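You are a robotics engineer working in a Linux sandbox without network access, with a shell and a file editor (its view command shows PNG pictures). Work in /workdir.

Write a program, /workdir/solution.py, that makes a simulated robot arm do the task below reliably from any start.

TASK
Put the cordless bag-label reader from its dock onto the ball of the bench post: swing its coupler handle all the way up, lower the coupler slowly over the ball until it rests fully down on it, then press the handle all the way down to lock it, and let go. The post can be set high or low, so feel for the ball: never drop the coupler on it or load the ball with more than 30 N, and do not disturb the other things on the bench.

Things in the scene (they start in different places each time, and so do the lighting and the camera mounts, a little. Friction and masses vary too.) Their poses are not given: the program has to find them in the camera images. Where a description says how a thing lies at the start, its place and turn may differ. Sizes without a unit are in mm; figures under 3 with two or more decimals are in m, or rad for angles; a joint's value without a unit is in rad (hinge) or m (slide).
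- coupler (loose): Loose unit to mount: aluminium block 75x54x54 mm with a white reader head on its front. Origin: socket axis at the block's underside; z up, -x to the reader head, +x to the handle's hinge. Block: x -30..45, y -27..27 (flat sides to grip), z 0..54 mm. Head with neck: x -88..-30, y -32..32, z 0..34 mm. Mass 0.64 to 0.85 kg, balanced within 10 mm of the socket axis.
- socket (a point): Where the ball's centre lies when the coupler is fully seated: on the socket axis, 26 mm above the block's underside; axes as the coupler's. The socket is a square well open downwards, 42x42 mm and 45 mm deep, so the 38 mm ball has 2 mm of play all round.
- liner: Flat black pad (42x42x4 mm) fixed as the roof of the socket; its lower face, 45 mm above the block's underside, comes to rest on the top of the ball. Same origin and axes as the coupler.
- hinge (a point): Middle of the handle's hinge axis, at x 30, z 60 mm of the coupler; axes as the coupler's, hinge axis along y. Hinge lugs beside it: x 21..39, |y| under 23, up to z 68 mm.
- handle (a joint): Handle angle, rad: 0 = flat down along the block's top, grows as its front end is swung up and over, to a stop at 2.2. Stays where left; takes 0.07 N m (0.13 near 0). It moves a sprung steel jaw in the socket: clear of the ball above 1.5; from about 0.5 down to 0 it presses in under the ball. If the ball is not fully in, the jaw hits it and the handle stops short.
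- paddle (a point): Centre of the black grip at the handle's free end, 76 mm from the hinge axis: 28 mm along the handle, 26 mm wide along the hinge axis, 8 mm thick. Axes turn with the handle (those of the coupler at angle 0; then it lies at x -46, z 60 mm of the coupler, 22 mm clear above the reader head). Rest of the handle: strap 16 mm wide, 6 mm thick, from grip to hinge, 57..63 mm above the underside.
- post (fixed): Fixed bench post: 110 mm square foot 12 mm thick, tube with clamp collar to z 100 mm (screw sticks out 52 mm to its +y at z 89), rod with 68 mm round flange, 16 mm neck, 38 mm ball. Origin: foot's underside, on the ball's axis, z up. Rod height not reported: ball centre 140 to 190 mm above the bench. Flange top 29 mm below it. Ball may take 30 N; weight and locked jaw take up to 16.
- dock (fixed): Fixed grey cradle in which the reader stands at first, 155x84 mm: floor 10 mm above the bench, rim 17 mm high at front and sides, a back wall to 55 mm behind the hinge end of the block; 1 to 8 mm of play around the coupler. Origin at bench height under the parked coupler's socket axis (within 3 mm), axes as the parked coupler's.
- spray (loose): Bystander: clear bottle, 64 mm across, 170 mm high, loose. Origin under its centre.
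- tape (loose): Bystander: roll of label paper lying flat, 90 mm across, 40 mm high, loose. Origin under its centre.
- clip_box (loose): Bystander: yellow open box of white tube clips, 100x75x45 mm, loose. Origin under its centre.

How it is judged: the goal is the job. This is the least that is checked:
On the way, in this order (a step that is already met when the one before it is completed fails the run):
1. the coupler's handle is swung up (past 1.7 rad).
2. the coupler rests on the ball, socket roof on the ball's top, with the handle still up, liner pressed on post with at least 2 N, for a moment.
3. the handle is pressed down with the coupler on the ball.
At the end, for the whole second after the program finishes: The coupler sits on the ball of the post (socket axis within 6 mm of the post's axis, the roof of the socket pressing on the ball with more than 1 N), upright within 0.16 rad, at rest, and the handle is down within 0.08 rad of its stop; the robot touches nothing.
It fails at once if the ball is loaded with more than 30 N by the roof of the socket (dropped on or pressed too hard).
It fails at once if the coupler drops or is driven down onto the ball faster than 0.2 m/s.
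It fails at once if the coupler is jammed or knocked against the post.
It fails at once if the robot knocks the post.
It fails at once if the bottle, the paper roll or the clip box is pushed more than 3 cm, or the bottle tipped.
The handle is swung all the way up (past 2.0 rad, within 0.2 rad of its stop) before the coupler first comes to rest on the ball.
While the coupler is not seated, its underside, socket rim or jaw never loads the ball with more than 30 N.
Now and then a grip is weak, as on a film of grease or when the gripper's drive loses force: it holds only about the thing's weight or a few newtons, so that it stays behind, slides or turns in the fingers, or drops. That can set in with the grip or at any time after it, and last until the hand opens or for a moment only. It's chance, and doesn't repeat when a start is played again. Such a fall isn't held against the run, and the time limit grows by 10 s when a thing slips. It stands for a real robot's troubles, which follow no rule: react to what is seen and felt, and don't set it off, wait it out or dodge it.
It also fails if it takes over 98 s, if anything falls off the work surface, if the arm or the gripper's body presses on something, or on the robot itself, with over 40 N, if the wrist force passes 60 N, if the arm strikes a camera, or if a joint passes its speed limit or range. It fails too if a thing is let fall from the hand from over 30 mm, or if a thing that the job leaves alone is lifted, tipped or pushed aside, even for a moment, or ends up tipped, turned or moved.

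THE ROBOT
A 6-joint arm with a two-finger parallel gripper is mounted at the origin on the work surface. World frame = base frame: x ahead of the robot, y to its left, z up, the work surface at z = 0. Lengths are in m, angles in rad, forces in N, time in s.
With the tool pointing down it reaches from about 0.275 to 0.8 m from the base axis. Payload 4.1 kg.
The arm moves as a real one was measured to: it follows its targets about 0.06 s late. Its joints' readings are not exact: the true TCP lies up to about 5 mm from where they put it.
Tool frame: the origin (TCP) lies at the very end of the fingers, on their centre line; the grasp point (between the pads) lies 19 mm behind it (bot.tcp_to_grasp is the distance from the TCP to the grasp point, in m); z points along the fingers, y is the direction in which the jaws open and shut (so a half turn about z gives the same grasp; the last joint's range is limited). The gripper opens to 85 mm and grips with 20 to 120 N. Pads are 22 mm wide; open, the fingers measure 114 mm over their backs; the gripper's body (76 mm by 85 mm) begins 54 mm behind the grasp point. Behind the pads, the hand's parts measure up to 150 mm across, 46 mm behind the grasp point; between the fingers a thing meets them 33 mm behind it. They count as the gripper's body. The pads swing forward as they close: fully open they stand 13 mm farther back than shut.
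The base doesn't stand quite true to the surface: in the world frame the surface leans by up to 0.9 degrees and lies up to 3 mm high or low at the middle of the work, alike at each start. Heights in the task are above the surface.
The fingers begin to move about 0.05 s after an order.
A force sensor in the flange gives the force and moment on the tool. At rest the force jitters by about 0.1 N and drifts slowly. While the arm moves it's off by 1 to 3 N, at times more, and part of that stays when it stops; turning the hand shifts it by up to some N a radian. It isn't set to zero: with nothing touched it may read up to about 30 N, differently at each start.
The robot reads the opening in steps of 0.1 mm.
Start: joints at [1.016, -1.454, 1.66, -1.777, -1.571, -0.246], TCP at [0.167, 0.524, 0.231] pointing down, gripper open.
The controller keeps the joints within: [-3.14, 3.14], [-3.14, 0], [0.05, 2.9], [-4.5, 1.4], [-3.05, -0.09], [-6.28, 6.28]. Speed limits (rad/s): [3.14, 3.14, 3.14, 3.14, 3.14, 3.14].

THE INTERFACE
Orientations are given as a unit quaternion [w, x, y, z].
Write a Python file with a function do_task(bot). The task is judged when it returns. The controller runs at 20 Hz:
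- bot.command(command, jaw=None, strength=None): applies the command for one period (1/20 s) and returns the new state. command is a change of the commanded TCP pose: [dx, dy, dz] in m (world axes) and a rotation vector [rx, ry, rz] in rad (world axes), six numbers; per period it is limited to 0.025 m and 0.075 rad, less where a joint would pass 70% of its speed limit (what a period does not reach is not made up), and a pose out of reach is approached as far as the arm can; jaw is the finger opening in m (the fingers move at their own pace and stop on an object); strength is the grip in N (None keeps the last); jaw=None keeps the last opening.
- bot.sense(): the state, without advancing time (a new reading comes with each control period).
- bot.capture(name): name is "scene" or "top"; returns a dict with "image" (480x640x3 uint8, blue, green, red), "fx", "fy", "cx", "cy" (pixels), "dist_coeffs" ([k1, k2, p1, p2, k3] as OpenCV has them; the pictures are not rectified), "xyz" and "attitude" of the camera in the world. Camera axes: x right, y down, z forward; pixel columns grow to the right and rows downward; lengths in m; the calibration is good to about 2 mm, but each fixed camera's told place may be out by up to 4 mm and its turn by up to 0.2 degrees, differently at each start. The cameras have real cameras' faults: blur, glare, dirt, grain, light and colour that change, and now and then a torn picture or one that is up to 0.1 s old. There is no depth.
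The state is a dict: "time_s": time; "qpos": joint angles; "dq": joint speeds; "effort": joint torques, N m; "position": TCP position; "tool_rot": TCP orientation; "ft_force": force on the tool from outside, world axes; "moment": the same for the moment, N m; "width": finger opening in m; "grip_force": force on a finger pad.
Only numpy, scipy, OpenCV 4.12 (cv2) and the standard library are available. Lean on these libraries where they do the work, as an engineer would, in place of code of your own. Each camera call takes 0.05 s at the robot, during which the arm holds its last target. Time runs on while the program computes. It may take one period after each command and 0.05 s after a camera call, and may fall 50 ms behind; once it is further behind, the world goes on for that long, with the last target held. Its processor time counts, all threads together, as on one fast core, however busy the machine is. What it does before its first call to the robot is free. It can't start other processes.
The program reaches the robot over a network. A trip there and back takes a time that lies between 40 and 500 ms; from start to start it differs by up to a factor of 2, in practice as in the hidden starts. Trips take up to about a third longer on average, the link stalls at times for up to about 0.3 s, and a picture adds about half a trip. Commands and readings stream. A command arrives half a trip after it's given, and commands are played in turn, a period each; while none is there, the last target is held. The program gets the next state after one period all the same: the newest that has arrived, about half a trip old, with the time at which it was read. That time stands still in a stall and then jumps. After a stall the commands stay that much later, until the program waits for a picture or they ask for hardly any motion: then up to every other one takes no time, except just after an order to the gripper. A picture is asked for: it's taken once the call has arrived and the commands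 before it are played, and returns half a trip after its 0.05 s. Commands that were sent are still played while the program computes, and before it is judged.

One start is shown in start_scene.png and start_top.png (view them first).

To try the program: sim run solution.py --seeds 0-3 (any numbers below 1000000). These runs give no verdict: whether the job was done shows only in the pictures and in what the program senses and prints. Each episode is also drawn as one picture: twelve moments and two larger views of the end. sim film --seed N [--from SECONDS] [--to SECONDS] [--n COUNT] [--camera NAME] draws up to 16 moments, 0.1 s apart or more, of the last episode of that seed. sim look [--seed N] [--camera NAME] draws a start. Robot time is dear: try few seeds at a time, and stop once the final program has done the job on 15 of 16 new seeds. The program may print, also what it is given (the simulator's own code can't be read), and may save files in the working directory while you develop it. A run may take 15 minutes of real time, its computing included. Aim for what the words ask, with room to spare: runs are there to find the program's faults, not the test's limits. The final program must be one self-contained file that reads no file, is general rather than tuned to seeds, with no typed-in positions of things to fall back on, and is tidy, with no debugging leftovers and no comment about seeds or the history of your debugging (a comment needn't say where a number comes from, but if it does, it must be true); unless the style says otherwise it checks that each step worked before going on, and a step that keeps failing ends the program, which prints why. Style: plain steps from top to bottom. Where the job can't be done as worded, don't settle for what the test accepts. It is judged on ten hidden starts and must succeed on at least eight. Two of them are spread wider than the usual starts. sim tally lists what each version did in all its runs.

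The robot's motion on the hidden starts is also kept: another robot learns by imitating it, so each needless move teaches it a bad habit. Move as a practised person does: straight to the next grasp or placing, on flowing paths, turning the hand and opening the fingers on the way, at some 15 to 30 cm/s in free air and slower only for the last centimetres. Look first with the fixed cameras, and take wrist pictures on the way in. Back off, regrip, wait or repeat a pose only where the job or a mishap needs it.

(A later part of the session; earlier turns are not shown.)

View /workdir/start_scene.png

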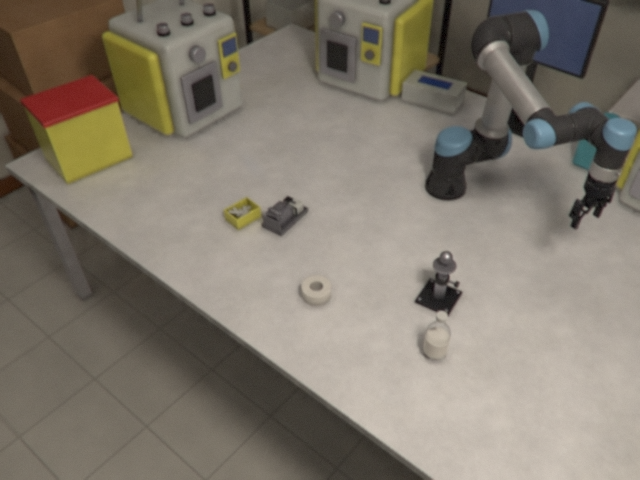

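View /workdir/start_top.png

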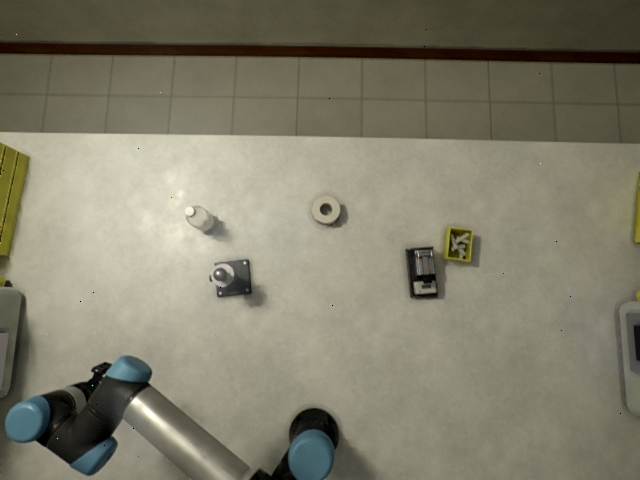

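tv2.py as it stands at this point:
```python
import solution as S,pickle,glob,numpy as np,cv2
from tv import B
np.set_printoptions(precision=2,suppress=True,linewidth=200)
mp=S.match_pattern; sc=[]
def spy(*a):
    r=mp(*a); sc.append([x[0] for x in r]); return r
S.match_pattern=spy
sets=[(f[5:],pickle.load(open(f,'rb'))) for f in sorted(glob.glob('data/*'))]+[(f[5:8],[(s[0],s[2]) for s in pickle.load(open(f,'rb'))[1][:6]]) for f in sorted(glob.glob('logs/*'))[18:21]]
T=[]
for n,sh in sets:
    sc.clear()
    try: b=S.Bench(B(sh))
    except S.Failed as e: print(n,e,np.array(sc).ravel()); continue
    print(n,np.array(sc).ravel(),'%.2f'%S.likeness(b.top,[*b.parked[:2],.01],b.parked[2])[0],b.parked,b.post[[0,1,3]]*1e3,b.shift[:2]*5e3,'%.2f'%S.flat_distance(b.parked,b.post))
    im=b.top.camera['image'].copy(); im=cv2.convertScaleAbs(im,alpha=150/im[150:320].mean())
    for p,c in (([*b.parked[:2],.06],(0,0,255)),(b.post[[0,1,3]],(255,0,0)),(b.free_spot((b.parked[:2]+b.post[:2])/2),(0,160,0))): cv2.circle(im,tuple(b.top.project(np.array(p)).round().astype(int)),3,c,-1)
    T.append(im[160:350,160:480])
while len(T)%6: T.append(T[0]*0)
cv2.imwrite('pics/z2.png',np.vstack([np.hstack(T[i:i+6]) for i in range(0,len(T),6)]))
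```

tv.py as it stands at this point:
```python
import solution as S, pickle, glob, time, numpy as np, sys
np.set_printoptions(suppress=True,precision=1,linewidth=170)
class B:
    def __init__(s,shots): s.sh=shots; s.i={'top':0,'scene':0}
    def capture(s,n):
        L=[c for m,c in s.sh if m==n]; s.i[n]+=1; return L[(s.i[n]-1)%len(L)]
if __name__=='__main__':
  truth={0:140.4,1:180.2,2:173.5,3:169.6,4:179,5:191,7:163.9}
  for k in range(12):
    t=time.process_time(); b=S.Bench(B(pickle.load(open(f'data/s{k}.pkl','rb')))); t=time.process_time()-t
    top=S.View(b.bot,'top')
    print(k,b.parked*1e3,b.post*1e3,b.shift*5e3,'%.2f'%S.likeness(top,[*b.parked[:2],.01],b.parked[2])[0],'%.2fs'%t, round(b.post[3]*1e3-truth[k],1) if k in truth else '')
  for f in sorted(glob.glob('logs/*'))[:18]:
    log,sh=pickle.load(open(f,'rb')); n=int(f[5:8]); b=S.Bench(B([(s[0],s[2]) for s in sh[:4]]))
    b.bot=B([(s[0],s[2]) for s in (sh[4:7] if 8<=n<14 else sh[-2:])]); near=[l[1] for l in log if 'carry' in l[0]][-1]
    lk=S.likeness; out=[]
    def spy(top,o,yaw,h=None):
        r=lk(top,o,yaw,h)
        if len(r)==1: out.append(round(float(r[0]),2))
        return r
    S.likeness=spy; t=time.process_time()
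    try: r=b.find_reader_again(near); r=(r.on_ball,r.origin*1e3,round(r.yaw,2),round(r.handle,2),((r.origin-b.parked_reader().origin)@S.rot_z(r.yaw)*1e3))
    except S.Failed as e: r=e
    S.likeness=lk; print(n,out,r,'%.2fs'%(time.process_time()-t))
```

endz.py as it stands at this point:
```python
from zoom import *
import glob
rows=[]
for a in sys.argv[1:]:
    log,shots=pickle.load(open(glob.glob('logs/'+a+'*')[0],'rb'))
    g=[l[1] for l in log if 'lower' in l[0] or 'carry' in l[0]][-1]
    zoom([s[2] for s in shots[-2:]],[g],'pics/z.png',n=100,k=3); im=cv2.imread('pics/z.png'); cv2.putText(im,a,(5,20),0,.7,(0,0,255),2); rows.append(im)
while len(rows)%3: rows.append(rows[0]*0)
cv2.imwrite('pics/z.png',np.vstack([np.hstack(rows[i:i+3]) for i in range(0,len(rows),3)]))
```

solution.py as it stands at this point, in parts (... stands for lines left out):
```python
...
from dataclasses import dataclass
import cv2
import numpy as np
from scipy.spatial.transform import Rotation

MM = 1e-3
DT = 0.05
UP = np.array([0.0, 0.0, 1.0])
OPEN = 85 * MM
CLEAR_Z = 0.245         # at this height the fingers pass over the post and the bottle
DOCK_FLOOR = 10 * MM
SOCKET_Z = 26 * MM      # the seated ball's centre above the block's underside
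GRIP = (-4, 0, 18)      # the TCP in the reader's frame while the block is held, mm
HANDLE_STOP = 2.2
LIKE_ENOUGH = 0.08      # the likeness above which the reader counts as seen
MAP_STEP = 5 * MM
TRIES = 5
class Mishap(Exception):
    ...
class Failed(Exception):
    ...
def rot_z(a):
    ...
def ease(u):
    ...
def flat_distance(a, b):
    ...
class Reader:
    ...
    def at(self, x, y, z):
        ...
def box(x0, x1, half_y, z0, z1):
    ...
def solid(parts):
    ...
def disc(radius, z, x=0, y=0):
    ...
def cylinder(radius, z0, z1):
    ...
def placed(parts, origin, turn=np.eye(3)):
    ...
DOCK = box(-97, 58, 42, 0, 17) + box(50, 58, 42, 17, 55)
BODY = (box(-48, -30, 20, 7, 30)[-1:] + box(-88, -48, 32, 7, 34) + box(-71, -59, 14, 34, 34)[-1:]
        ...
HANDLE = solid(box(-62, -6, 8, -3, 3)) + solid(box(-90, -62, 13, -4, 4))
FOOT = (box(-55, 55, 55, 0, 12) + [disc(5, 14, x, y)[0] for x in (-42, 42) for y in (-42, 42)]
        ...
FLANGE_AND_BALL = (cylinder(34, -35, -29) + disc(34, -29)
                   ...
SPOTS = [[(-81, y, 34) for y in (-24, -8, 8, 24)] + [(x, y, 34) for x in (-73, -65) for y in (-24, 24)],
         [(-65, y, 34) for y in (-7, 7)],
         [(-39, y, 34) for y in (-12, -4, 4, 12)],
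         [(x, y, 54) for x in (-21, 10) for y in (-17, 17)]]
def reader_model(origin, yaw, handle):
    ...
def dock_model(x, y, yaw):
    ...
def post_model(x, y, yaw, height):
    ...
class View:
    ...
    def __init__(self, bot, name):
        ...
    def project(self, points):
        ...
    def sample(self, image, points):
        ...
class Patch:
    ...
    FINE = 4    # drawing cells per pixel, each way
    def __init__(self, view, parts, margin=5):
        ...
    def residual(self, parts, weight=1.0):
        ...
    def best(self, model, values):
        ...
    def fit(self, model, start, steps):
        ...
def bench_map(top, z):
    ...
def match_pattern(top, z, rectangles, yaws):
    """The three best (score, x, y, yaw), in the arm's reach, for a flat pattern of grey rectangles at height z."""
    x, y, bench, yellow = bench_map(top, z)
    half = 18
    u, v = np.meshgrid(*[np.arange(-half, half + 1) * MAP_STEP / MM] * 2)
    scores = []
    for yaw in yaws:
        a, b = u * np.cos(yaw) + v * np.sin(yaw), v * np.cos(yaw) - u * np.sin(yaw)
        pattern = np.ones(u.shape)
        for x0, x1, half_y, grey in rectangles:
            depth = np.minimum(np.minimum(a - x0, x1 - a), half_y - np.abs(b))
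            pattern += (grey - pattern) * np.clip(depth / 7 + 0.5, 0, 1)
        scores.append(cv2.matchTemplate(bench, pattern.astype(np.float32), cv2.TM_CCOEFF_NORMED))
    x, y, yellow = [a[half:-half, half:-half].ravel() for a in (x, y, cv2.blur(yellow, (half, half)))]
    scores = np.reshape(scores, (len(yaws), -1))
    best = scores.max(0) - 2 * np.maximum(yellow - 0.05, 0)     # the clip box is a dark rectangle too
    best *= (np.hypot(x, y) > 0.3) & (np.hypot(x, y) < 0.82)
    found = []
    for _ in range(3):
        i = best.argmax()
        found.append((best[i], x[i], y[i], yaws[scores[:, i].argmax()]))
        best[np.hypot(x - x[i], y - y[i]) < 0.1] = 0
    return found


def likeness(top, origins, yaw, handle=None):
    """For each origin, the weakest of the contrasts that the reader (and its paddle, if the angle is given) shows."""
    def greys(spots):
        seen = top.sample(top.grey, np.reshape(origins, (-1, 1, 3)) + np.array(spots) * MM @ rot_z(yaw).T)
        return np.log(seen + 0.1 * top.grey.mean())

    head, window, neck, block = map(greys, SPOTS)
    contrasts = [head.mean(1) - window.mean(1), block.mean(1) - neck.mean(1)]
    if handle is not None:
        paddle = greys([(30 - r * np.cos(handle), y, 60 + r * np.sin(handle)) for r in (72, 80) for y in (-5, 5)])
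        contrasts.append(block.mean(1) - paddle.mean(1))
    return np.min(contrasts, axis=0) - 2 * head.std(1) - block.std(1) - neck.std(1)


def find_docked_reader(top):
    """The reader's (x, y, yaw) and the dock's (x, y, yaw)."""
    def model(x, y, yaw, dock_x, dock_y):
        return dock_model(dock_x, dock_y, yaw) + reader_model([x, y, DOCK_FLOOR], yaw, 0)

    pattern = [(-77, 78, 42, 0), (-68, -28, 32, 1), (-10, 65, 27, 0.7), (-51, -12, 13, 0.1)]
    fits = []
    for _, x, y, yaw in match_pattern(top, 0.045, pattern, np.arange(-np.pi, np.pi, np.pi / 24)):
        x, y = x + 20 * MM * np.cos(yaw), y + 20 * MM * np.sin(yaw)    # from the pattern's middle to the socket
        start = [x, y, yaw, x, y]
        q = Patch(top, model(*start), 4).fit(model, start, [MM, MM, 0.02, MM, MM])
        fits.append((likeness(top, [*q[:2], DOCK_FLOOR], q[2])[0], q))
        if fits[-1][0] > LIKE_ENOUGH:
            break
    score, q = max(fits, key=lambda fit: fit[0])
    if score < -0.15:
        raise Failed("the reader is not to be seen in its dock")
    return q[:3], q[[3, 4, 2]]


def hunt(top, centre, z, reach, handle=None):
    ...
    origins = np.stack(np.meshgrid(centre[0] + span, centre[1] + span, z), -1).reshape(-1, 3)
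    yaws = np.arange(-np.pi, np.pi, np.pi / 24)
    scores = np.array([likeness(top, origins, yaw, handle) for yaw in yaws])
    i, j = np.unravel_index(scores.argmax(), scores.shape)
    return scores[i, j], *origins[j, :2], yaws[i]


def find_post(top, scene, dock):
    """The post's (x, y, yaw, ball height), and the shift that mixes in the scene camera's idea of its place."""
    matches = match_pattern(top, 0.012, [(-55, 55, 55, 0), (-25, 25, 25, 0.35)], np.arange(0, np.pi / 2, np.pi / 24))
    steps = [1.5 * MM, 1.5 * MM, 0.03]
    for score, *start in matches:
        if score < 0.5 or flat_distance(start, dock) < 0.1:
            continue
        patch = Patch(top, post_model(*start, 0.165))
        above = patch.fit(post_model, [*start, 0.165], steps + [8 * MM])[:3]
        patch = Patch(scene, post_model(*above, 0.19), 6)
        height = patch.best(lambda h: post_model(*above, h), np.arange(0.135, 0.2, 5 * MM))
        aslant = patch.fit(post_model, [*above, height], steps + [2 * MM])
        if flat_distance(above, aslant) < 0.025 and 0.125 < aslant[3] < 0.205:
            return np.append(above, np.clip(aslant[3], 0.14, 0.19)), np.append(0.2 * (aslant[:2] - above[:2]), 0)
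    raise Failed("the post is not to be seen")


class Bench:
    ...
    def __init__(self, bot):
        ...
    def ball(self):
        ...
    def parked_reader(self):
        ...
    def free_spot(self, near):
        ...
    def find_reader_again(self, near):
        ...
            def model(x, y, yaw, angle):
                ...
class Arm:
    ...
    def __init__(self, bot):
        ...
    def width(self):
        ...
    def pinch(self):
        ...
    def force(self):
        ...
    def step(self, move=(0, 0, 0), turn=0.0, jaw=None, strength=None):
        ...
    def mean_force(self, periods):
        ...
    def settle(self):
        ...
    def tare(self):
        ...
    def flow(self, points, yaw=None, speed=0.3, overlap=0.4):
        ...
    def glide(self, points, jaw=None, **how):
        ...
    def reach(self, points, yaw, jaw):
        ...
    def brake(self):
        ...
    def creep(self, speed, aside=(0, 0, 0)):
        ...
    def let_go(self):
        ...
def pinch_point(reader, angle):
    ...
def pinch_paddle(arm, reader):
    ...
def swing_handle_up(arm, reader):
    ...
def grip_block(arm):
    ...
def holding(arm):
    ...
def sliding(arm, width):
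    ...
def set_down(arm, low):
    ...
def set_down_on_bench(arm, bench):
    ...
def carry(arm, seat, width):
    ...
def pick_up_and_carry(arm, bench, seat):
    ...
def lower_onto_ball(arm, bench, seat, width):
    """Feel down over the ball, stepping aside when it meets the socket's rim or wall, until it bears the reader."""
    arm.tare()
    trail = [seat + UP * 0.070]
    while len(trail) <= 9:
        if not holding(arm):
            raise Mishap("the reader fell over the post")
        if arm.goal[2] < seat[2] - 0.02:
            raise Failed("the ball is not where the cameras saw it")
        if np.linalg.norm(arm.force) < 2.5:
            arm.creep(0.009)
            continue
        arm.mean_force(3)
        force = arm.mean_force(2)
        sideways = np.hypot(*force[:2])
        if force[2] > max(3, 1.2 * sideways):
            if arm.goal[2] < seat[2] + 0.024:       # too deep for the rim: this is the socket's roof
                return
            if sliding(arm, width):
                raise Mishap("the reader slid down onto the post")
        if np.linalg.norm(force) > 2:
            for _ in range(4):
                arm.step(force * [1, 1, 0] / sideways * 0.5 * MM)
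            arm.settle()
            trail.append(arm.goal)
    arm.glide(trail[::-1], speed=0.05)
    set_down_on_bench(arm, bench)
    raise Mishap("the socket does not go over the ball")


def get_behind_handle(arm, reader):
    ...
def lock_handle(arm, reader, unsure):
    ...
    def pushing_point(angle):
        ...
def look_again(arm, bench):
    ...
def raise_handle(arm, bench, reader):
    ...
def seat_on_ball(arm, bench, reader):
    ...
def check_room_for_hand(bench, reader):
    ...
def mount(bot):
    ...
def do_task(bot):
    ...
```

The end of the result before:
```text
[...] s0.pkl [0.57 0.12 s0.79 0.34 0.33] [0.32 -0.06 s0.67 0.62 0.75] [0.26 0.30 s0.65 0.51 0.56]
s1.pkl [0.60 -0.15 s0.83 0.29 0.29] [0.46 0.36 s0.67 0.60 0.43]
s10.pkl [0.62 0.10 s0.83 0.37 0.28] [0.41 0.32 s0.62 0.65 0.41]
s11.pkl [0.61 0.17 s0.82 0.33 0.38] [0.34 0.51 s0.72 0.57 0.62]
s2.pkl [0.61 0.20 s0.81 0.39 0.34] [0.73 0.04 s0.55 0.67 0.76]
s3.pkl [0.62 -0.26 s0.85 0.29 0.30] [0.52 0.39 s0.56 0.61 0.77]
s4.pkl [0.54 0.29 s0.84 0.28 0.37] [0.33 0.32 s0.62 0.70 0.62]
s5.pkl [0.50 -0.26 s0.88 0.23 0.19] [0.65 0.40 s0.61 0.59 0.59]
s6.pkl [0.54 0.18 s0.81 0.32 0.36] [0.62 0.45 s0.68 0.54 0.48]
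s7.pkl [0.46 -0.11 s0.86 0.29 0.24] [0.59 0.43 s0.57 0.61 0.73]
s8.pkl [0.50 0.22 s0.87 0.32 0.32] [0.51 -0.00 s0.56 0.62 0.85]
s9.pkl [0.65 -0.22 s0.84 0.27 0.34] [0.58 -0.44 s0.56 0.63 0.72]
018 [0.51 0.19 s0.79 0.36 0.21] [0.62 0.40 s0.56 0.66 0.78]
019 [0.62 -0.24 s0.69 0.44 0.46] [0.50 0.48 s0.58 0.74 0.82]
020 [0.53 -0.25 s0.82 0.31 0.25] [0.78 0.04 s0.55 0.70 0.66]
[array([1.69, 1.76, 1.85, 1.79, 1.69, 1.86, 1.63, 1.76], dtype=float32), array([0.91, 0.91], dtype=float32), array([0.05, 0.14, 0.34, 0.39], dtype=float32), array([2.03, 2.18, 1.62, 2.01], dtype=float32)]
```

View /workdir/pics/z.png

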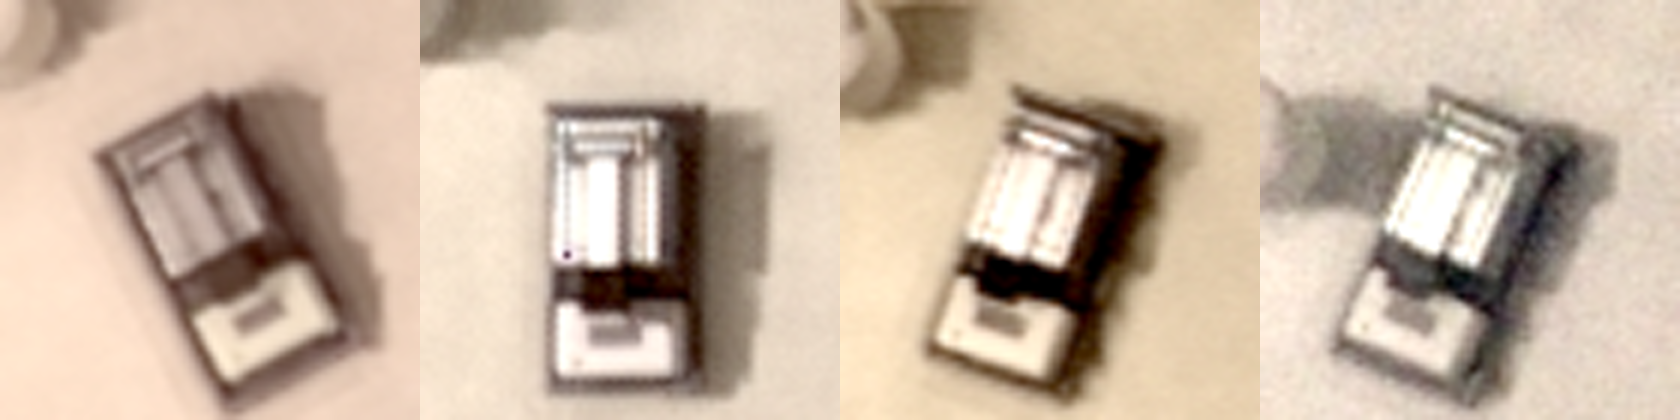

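```bash
cd /workdir; python3 - <<'E'
s=open('solution.py').read()
def rep(a,b):
    global s
    assert s.count(a)>=1,a
    s=s.replace(a,b)
rep('"""The three best (score','"""The five best (score')
rep("    for _ in range(3):\n        i = best","    for _ in range(5):\n        i = best")
rep("""    x, y, yellow = [a[half:-half, half:-half].ravel() for a in (x, y, cv2.blur(yellow, (half, half)))]
""","""    spread = np.sqrt(np.abs(cv2.blur(bench ** 2, u.shape) - cv2.blur(bench, u.shape) ** 2))
    yellow = cv2.blur(yellow, (half, half))
    x, y, spread, yellow = [a[half:-half, half:-half].ravel() for a in (x, y, spread, yellow)]
""")
rep("""    best = scores.max(0) - 2 * np.maximum(yellow - 0.05, 0)     # the clip box is a dark rectangle too
""","""    best = scores.max(0) * spread / (spread + 0.03)     # faint shadows count for less,
    best -= 2 * np.maximum(yellow - 0.05, 0)            # and so does the yellow clip box
""")
rep("np.log(seen + 0.1 * top.grey.mean())","np.log(seen + 0.3)")
rep("- 2 * head.std(1) - block.std(1) - neck.std(1)","- 2 * head.std(1) - block.std(1) - neck.std(1) / 2")
a=s.index('def hunt'); b=s.index('def find_post'); h=s[a:b]; s=s[:a]+s[b:]
a=s.index('def find_docked_reader'); s=s[:a]+h+s[a:]
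a=s.index('    pattern = [(-77'); b=s.index('def find_post')
s=s[:a]+'''    pattern = [(-77, 78, 42, 0), (-68, -28, 32, 1), (-10, 65, 27, 0.85), (-51, -12, 13, 0.1)]
    candidates = []
    for score, *middle, _ in match_pattern(top, 0.045, pattern, np.arange(-np.pi, np.pi, np.pi / 24)):
        like, *pose = hunt(top, middle, DOCK_FLOOR, 30 * MM)
        candidates.append((score + min(like, 0.3), *pose))
    score, x, y, yaw = max(candidates)
    print('   ',np.round(sorted(c[0] for c in candidates)[::-1],2))
    if score < 0.5:
        raise Failed("the reader is not to be seen in its dock")
    start = [x, y, yaw, x, y]
    q = Patch(top, model(*start), 4).fit(model, start, [MM, MM, 0.02, MM, MM])
    return q[:3], q[[3, 4, 2]]


'''+s[b:]
rep("OPEN = 85 * MM","OPEN = 76 * MM")
rep("        if arm.goal[2] < seat[2] - 0.02:\n","        if arm.goal[2] - seat[2] + bench.ball()[2] < BALL_HEIGHTS[0] - 0.01:\n")
rep("np.clip(aslant[3], 0.14, 0.19)","np.clip(aslant[3], *BALL_HEIGHTS)")
rep("GRIP = (","BALL_HEIGHTS = (0.14, 0.19)\nGRIP = (")
open('solution.py','w').write(s)
E
cp pics/z2.png pics/z2old.png; OMP_NUM_THREADS=1 OPENBLAS_NUM_THREADS=1 python3 tv2.py | paste - - | cut -c1-190
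cat > tv4.py <<'E'
from solution import *
import pickle,glob
from tv import B
T=[]
for f in sorted(glob.glob('data/*')):
    bb=B(pickle.load(open(f,'rb'))); b=Bench(bb); v=View(bb,'scene'); p=b.post+np.append(b.shift[:2]*5,[0,0])
    uv=v.project(np.array([*p[:2],.13])); c=cv2.getRectSubPix(v.grey,(50,70),tuple(uv)); c=cv2.cvtColor(cv2.resize(np.clip(c/c.max()*255,0,255).astype(np.uint8),None,fx=3,fy=3,interpolation=cv2.INTER_CUBIC),8)
    for k,pts in placed(FLANGE_AND_BALL,p[[0,1,3]])[1:]: cv2.polylines(c,[cv2.convexHull((((v.project(pts)-uv+[25,35])*3-.5)*16).astype(np.int32))],True,(0,0,255),1,16,4)
    T.append(c)
cv2.imwrite('pics/z.png',np.vstack([np.hstack(T[i:i+13]) for i in range(0,52,13)]))
E
python3 tv4.py >/dev/null
```

View /workdir/pics/z.png

```text
    [0.94 0.84 0.58 0.55 0.47]	g01658.pkl [0.64 0.54 0.45 0.36 0.3  0.82 0.54 0.52 0.38 0.37] 0.63 [0.5  0.19 0.39] [ 491.66 -193.52  189.61] [0.19 3.  ] 0.38
    [1.06 0.8  0.55 0.41 0.35]	g03228.pkl [0.76 0.5  0.44 0.37 0.32 0.78 0.58 0.55 0.46 0.33] 0.77 [ 0.49 -0.26  0.17] [573.41 239.5  160.72] [-7.32 -2.23] 0.51
    [0.93 0.57 0.42 0.35 0.35]	g07190.pkl [0.66 0.51 0.42 0.36 0.36 0.83 0.65 0.49 0.46 0.44] 0.37 [0.55 0.27 0.43] [ 639.43 -142.53  162.87] [ 2.22 -0.87] 0.42
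    [1.08 0.85 0.5  0.36 0.34]	g09416.pkl [0.78 0.55 0.37 0.36 0.36 0.84 0.58 0.52 0.45 0.33] 0.64 [ 0.56 -0.25  0.23] [473.62 225.8  146.53] [9.35 4.07] 0.49
    [0.91 0.89 0.7  0.46 0.36]	g15102.pkl [0.75 0.59 0.4  0.4  0.32 0.79 0.61 0.52 0.48 0.4 ] 0.36 [ 0.53  0.04 -0.19] [ 448.4  -111.35  148.68] [1.14 8.62] 0.18
    [1.05 0.85 0.4  0.38 0.33]	g20934.pkl [0.75 0.55 0.4  0.34 0.33 0.82 0.57 0.48 0.39 0.38] 0.68 [ 0.61 -0.22 -0.19] [543.41 125.17 149.56] [-2.82  0.51] 0.35
    [1.02 0.83 0.69 0.4  0.3 ]	g23963.pkl [0.72 0.53 0.4  0.39 0.31 0.78 0.6  0.52 0.51 0.37] 0.96 [ 0.53 -0.31 -0.12] [473.82  83.6  184.93] [-0.13 -1.58] 0.40
    [1.08 0.81 0.62 0.53 0.37]	g24752.pkl [0.78 0.51 0.42 0.37 0.33 0.78 0.57 0.37 0.36 0.35] 0.52 [ 0.51 -0.19 -0.39] [486.6  305.49 178.59] [ 0.45 -6.49] 0.50
    [0.87 0.86 0.48 0.39 0.34]	g25041.pkl [0.57 0.56 0.38 0.37 0.29 0.8  0.54 0.42 0.42 0.41] 0.44 [0.47 0.25 0.04] [ 519.18 -194.19  151.05] [-4.01 -3.46] 0.45
    [1.06 0.47 0.45 0.43 0.38]	g27426.pkl [0.76 0.51 0.41 0.39 0.39 0.7  0.69 0.53 0.49 0.44] 0.49 [ 0.67 -0.13  0.33] [515.75 320.38 190.  ] [7.87 2.11] 0.47
    [1.02 0.63 0.59 0.37 0.3 ]	g39807.pkl [0.72 0.47 0.41 0.33 0.26 0.76 0.6  0.49 0.44 0.36] 0.53 [ 0.54 -0.25 -0.47] [642.03 134.23 157.02] [-1.56  1.69] 0.40
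    [1.   0.73 0.44 0.39 0.31]	g41893.pkl [0.7  0.54 0.43 0.38 0.28 0.74 0.56 0.5  0.44 0.27] 0.97 [ 0.61 -0.26  0.29] [498.65 130.07 146.27] [-6.05  1.55] 0.41
    [1.06 0.87 0.65 0.51 0.51]	g42087.pkl [0.76 0.57 0.44 0.35 0.3  0.79 0.71 0.44 0.44 0.44] 0.64 [0.51 0.34 0.59] [566.69 -60.94 146.4 ] [-6.32  9.03] 0.40
    [1.09 0.68 0.57 0.46 0.42]	g42897.pkl [0.79 0.48 0.43 0.35 0.3  0.71 0.67 0.44 0.43 0.42] 0.55 [0.51 0.08 0.32] [ 481.33 -169.91  172.67] [12.82  8.74] 0.25
    [1.03 0.83 0.69 0.35 0.34]	g45423.pkl [0.73 0.53 0.39 0.38 0.33 0.81 0.62 0.54 0.5  0.37] 0.38 [ 0.56 -0.17 -0.25] [395.45 272.72 180.75] [ 2.87 -6.61] 0.47
    [1.01 0.84 0.38 0.38 0.36]	g45581.pkl [0.71 0.54 0.37 0.35 0.33 0.76 0.51 0.5  0.37 0.36] 0.61 [ 0.6  -0.14 -0.2 ] [481.03 172.   158.57] [ 1.41 -6.7 ] 0.33
    [1.06 0.61 0.43 0.32 0.31]	g47702.pkl [0.76 0.49 0.33 0.3  0.27 0.71 0.6  0.4  0.3  0.25] 0.35 [ 0.58 -0.11  0.58] [653.46 183.17 180.2 ] [ 4.42 -3.61] 0.30
    [1.05 0.82 0.62 0.35 0.33]	g52302.pkl [0.75 0.58 0.36 0.36 0.34 0.81 0.74 0.48 0.43 0.39] 0.50 [ 0.51  0.12 -0.4 ] [ 469.78 -164.76  172.61] [ 4.97 -5.24] 0.29
    [1.01 0.53 0.43 0.37 0.32]	g54463.pkl [0.71 0.47 0.37 0.31 0.28 0.77 0.56 0.45 0.34 0.33] 0.76 [ 0.59 -0.26  0.05] [540.63 340.   164.14] [ 2.25 10.27] 0.60
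    [0.88 0.86 0.61 0.56 0.41]	g58880.pkl [0.58 0.56 0.41 0.31 0.25 0.81 0.5  0.44 0.33 0.33] 0.48 [0.57 0.26 1.97] [ 554.99 -101.81  150.75] [2.61 1.76] 0.36
    [0.92 0.64 0.62 0.5  0.42]	g58976.pkl [0.62 0.48 0.44 0.43 0.32 0.75 0.54 0.52 0.5  0.34] 0.58 [ 0.66  0.2  -0.32] [599.8  -63.69 152.72] [-3.13 -2.07] 0.27
    [0.85 0.83 0.62 0.42 0.41]	g59510.pkl [0.67 0.55 0.39 0.33 0.32 0.83 0.61 0.4  0.35 0.34] 0.55 [ 0.56  0.08 -0.64] [484.57 -75.47 174.92] [-0.32  3.22] 0.18
    [1.08 0.69 0.67 0.41 0.39]	g61157.pkl [0.78 0.52 0.42 0.39 0.35 0.76 0.59 0.53 0.48 0.3 ] 0.93 [ 0.46 -0.19 -0.27] [464.25 263.51 165.39] [-4.41 -4.94] 0.45
    [1.06 0.62 0.5  0.45 0.4 ]	g63920.pkl [0.76 0.53 0.42 0.37 0.32 0.79 0.66 0.49 0.48 0.32] 0.67 [ 0.63 -0.1   0.19] [661.54 225.42 169.06] [5.43 3.62] 0.33
    [1.07 0.86 0.64 0.47 0.35]	g65986.pkl [0.77 0.56 0.34 0.34 0.31 0.77 0.7  0.38 0.35 0.33] 0.68 [0.53 0.2  0.28] [ 605.56 -177.61  143.12] [2.61 0.13] 0.38
    [1.02 0.57 0.54 0.43 0.37]	g68558.pkl [0.72 0.53 0.41 0.39 0.34 0.78 0.63 0.53 0.52 0.48] 0.58 [ 0.61 -0.19  0.33] [503.58 174.91 182.94] [3.63 6.37] 0.38
    [1.07 0.7  0.48 0.36 0.36]	g69570.pkl [0.77 0.5  0.4  0.4  0.29 0.71 0.61 0.48 0.48 0.41] 0.50 [ 0.51 -0.16  0.17] [561.82 267.55 153.26] [-1.01 -8.  ] 0.43
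    [1.08 0.81 0.45 0.42 0.33]	g73574.pkl [0.78 0.51 0.44 0.42 0.34 0.78 0.67 0.57 0.47 0.37] 0.76 [ 0.63 -0.28  0.1 ] [618.94  71.38 167.19] [0.85 6.88] 0.36
    [1.06 0.72 0.7  0.38 0.33]	g76234.pkl [0.76 0.48 0.4  0.4  0.27 0.69 0.57 0.51 0.46 0.22] 0.75 [ 0.54 -0.22 -0.62] [534.59 181.27 146.98] [9.89 7.77] 0.40
    [1.03 0.65 0.6  0.59 0.37]	g79338.pkl [0.73 0.56 0.39 0.35 0.3  0.83 0.65 0.43 0.38 0.31] 0.71 [ 0.63 -0.1  -0.03] [530.25 250.24 179.07] [8.25 1.32] 0.36
    [0.96 0.68 0.52 0.41 0.31]	g80391.pkl [0.66 0.56 0.41 0.39 0.32 0.79 0.6  0.53 0.51 0.36] 0.57 [ 0.51  0.19 -0.32] [ 557.33 -255.01  140.  ] [ 2.27 -6.29] 0.45
    [1.03 0.88 0.63 0.49 0.39]	g82968.pkl [0.73 0.58 0.42 0.34 0.33 0.83 0.61 0.48 0.46 0.3 ] 0.50 [ 0.67  0.09 -0.32] [498.88 -92.39 157.25] [-3.1   6.15] 0.25
    [1.04 0.84 0.41 0.36 0.35]	g86140.pkl [0.74 0.54 0.43 0.35 0.34 0.79 0.57 0.5  0.4  0.31] 0.68 [ 0.47 -0.25  0.11] [460.73 140.1  141.24] [1.31 4.62] 0.39
    [1.09 0.68 0.58 0.36 0.31]	g86859.pkl [0.79 0.55 0.42 0.4  0.36 0.83 0.66 0.53 0.52 0.45] 0.36 [ 0.59 -0.2  -0.1 ] [446.39 231.7  161.81] [ 1.76 12.94] 0.46
    [1.01 0.55 0.43 0.42 0.28]	g88067.pkl [0.71 0.52 0.43 0.34 0.31 0.77 0.57 0.53 0.43 0.32] 0.24 [ 0.56 -0.19 -0.62] [639.49  78.16 189.04] [-5.92  1.06] 0.28
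    [1.03 0.87 0.42 0.36 0.35]	g89645.pkl [0.73 0.57 0.39 0.36 0.36 0.72 0.67 0.46 0.4  0.4 ] 0.59 [ 0.48  0.21 -0.02] [ 504.99 -218.06  152.11] [-0.54 11.  ] 0.43
    [1.04 0.79 0.36 0.34 0.34]	g89849.pkl [0.74 0.49 0.37 0.36 0.34 0.7  0.63 0.44 0.42 0.39] 0.42 [ 0.56  0.12 -0.13] [ 577.67 -180.5   168.01] [  1.23 -10.8 ] 0.30
    [0.99 0.86 0.68 0.5  0.42]	g94272.pkl [0.69 0.56 0.41 0.39 0.38 0.81 0.59 0.47 0.42 0.4 ] 0.54 [ 0.58 -0.06  0.69] [470.69  95.   168.23] [-2.34 -0.65] 0.19
    [0.96 0.89 0.48 0.4  0.31]	g96385.pkl [0.66 0.59 0.4  0.35 0.32 0.82 0.65 0.44 0.43 0.41] 0.80 [ 0.51 -0.34  0.01] [424.98 123.78 159.59] [-0.22  4.62] 0.47
    [1.05 0.85 0.42 0.4  0.37]	g97938.pkl [0.75 0.55 0.39 0.38 0.37 0.79 0.58 0.47 0.4  0.35] 0.78 [0.54 0.19 0.14] [ 424.53 -144.61  176.2 ] [2.07 8.29] 0.35
    [1.04 0.76 0.42 0.36 0.35]	s0.pkl [0.74 0.51 0.42 0.38 0.36 0.73 0.61 0.52 0.51 0.46] 0.50 [ 0.56 -0.23  0.27] [572.75 120.21 149.1 ] [-7.9  0.2] 0.35
    [1.06 0.74 0.66 0.39 0.33]	s1.pkl [0.76 0.54 0.39 0.37 0.37 0.79 0.67 0.51 0.44 0.44] 0.55 [ 0.55  0.14 -0.17] [ 600.74 -156.58  178.6 ] [ 9.24 -2.64] 0.30
    [1.03 0.77 0.63 0.47 0.39]	s10.pkl [0.73 0.52 0.44 0.39 0.33 0.8  0.57 0.51 0.47 0.4 ] 0.64 [ 0.47 -0.28  0.43] [619.72 100.38 174.45] [4.63 4.18] 0.40
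    [1.04 0.65 0.61 0.42 0.37]	s11.pkl [0.74 0.51 0.39 0.38 0.35 0.76 0.64 0.54 0.43 0.43] 0.34 [ 0.51 -0.21 -0.8 ] [603.92 168.41 155.14] [ 1.61 -3.15] 0.39
    [1.07 0.68 0.44 0.4  0.25]	s2.pkl [0.77 0.52 0.42 0.38 0.25 0.78 0.66 0.51 0.49 0.32] 0.63 [ 0.5  -0.06 -0.17] [612.68 198.04 169.02] [0.57 9.09] 0.29
    [0.99 0.8  0.52 0.37 0.21]	s3.pkl [0.69 0.5  0.4  0.39 0.22 0.82 0.58 0.49 0.46 0.29] 0.44 [ 0.47  0.06 -0.46] [ 622.35 -264.43  173.07] [5.01 3.42] 0.35
    [1.1  0.59 0.41 0.4  0.33]	s4.pkl [0.8  0.53 0.41 0.36 0.34 0.81 0.59 0.47 0.35 0.32] 0.62 [ 0.6  -0.08 -0.08] [536.97 287.41 179.61] [-2.09  1.33] 0.38
    [1.01 0.82 0.68 0.45 0.35]	s5.pkl [0.71 0.52 0.43 0.38 0.32 0.84 0.63 0.52 0.48 0.42] 0.55 [ 0.63  0.09 -0.68] [ 498.44 -267.44  190.  ] [ 2.53 -3.34] 0.38
    [1.06 0.82 0.6  0.38 0.37]	s6.pkl [0.76 0.52 0.37 0.36 0.35 0.78 0.6  0.55 0.43 0.37] 0.61 [ 0.55 -0.19  0.08] [540.81 178.76 184.22] [ 5.68 -0.13] 0.37
    [1.03 0.85 0.49 0.4  0.39]	s7.pkl [0.73 0.55 0.43 0.39 0.31 0.83 0.56 0.5  0.49 0.37] 0.82 [ 0.56  0.15 -0.16] [ 461.87 -107.61  162.66] [-3.88  4.3 ] 0.27
    [0.98 0.85 0.68 0.33 0.33]	s8.pkl [0.68 0.55 0.38 0.32 0.29 0.84 0.63 0.47 0.34 0.32] 0.59 [ 0.5  -0.24 -0.56] [502.27 219.73 147.11] [5.09 0.67] 0.46
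    [0.95 0.8  0.4  0.4  0.36]	s9.pkl [0.65 0.5  0.4  0.39 0.34 0.79 0.63 0.47 0.45 0.43] 0.34 [0.56 0.19 0.44] [ 650.21 -220.76  180.45] [-2.44  7.53] 0.42
    [1.02 0.67 0.59 0.46 0.34]	018 [0.72 0.51 0.43 0.37 0.32 0.76 0.54 0.47 0.45 0.44] 1.28 [ 0.5  -0.18 -0.46] [507.13 182.44 187.43] [4.42 3.33] 0.36
    [0.98 0.57 0.35 0.35 0.34]	019 [0.68 0.46 0.38 0.36 0.36 0.66 0.58 0.5  0.39 0.39] 0.36 [0.64 0.1  0.31] [ 619.17 -248.96  177.26] [7.69 0.76] 0.35
    [0.84 0.79 0.62 0.32 0.21]	020 the post is not to be seen [0.54 0.52 0.38 0.29 0.26 0.79 0.49 0.47 0.37 0.34]
```

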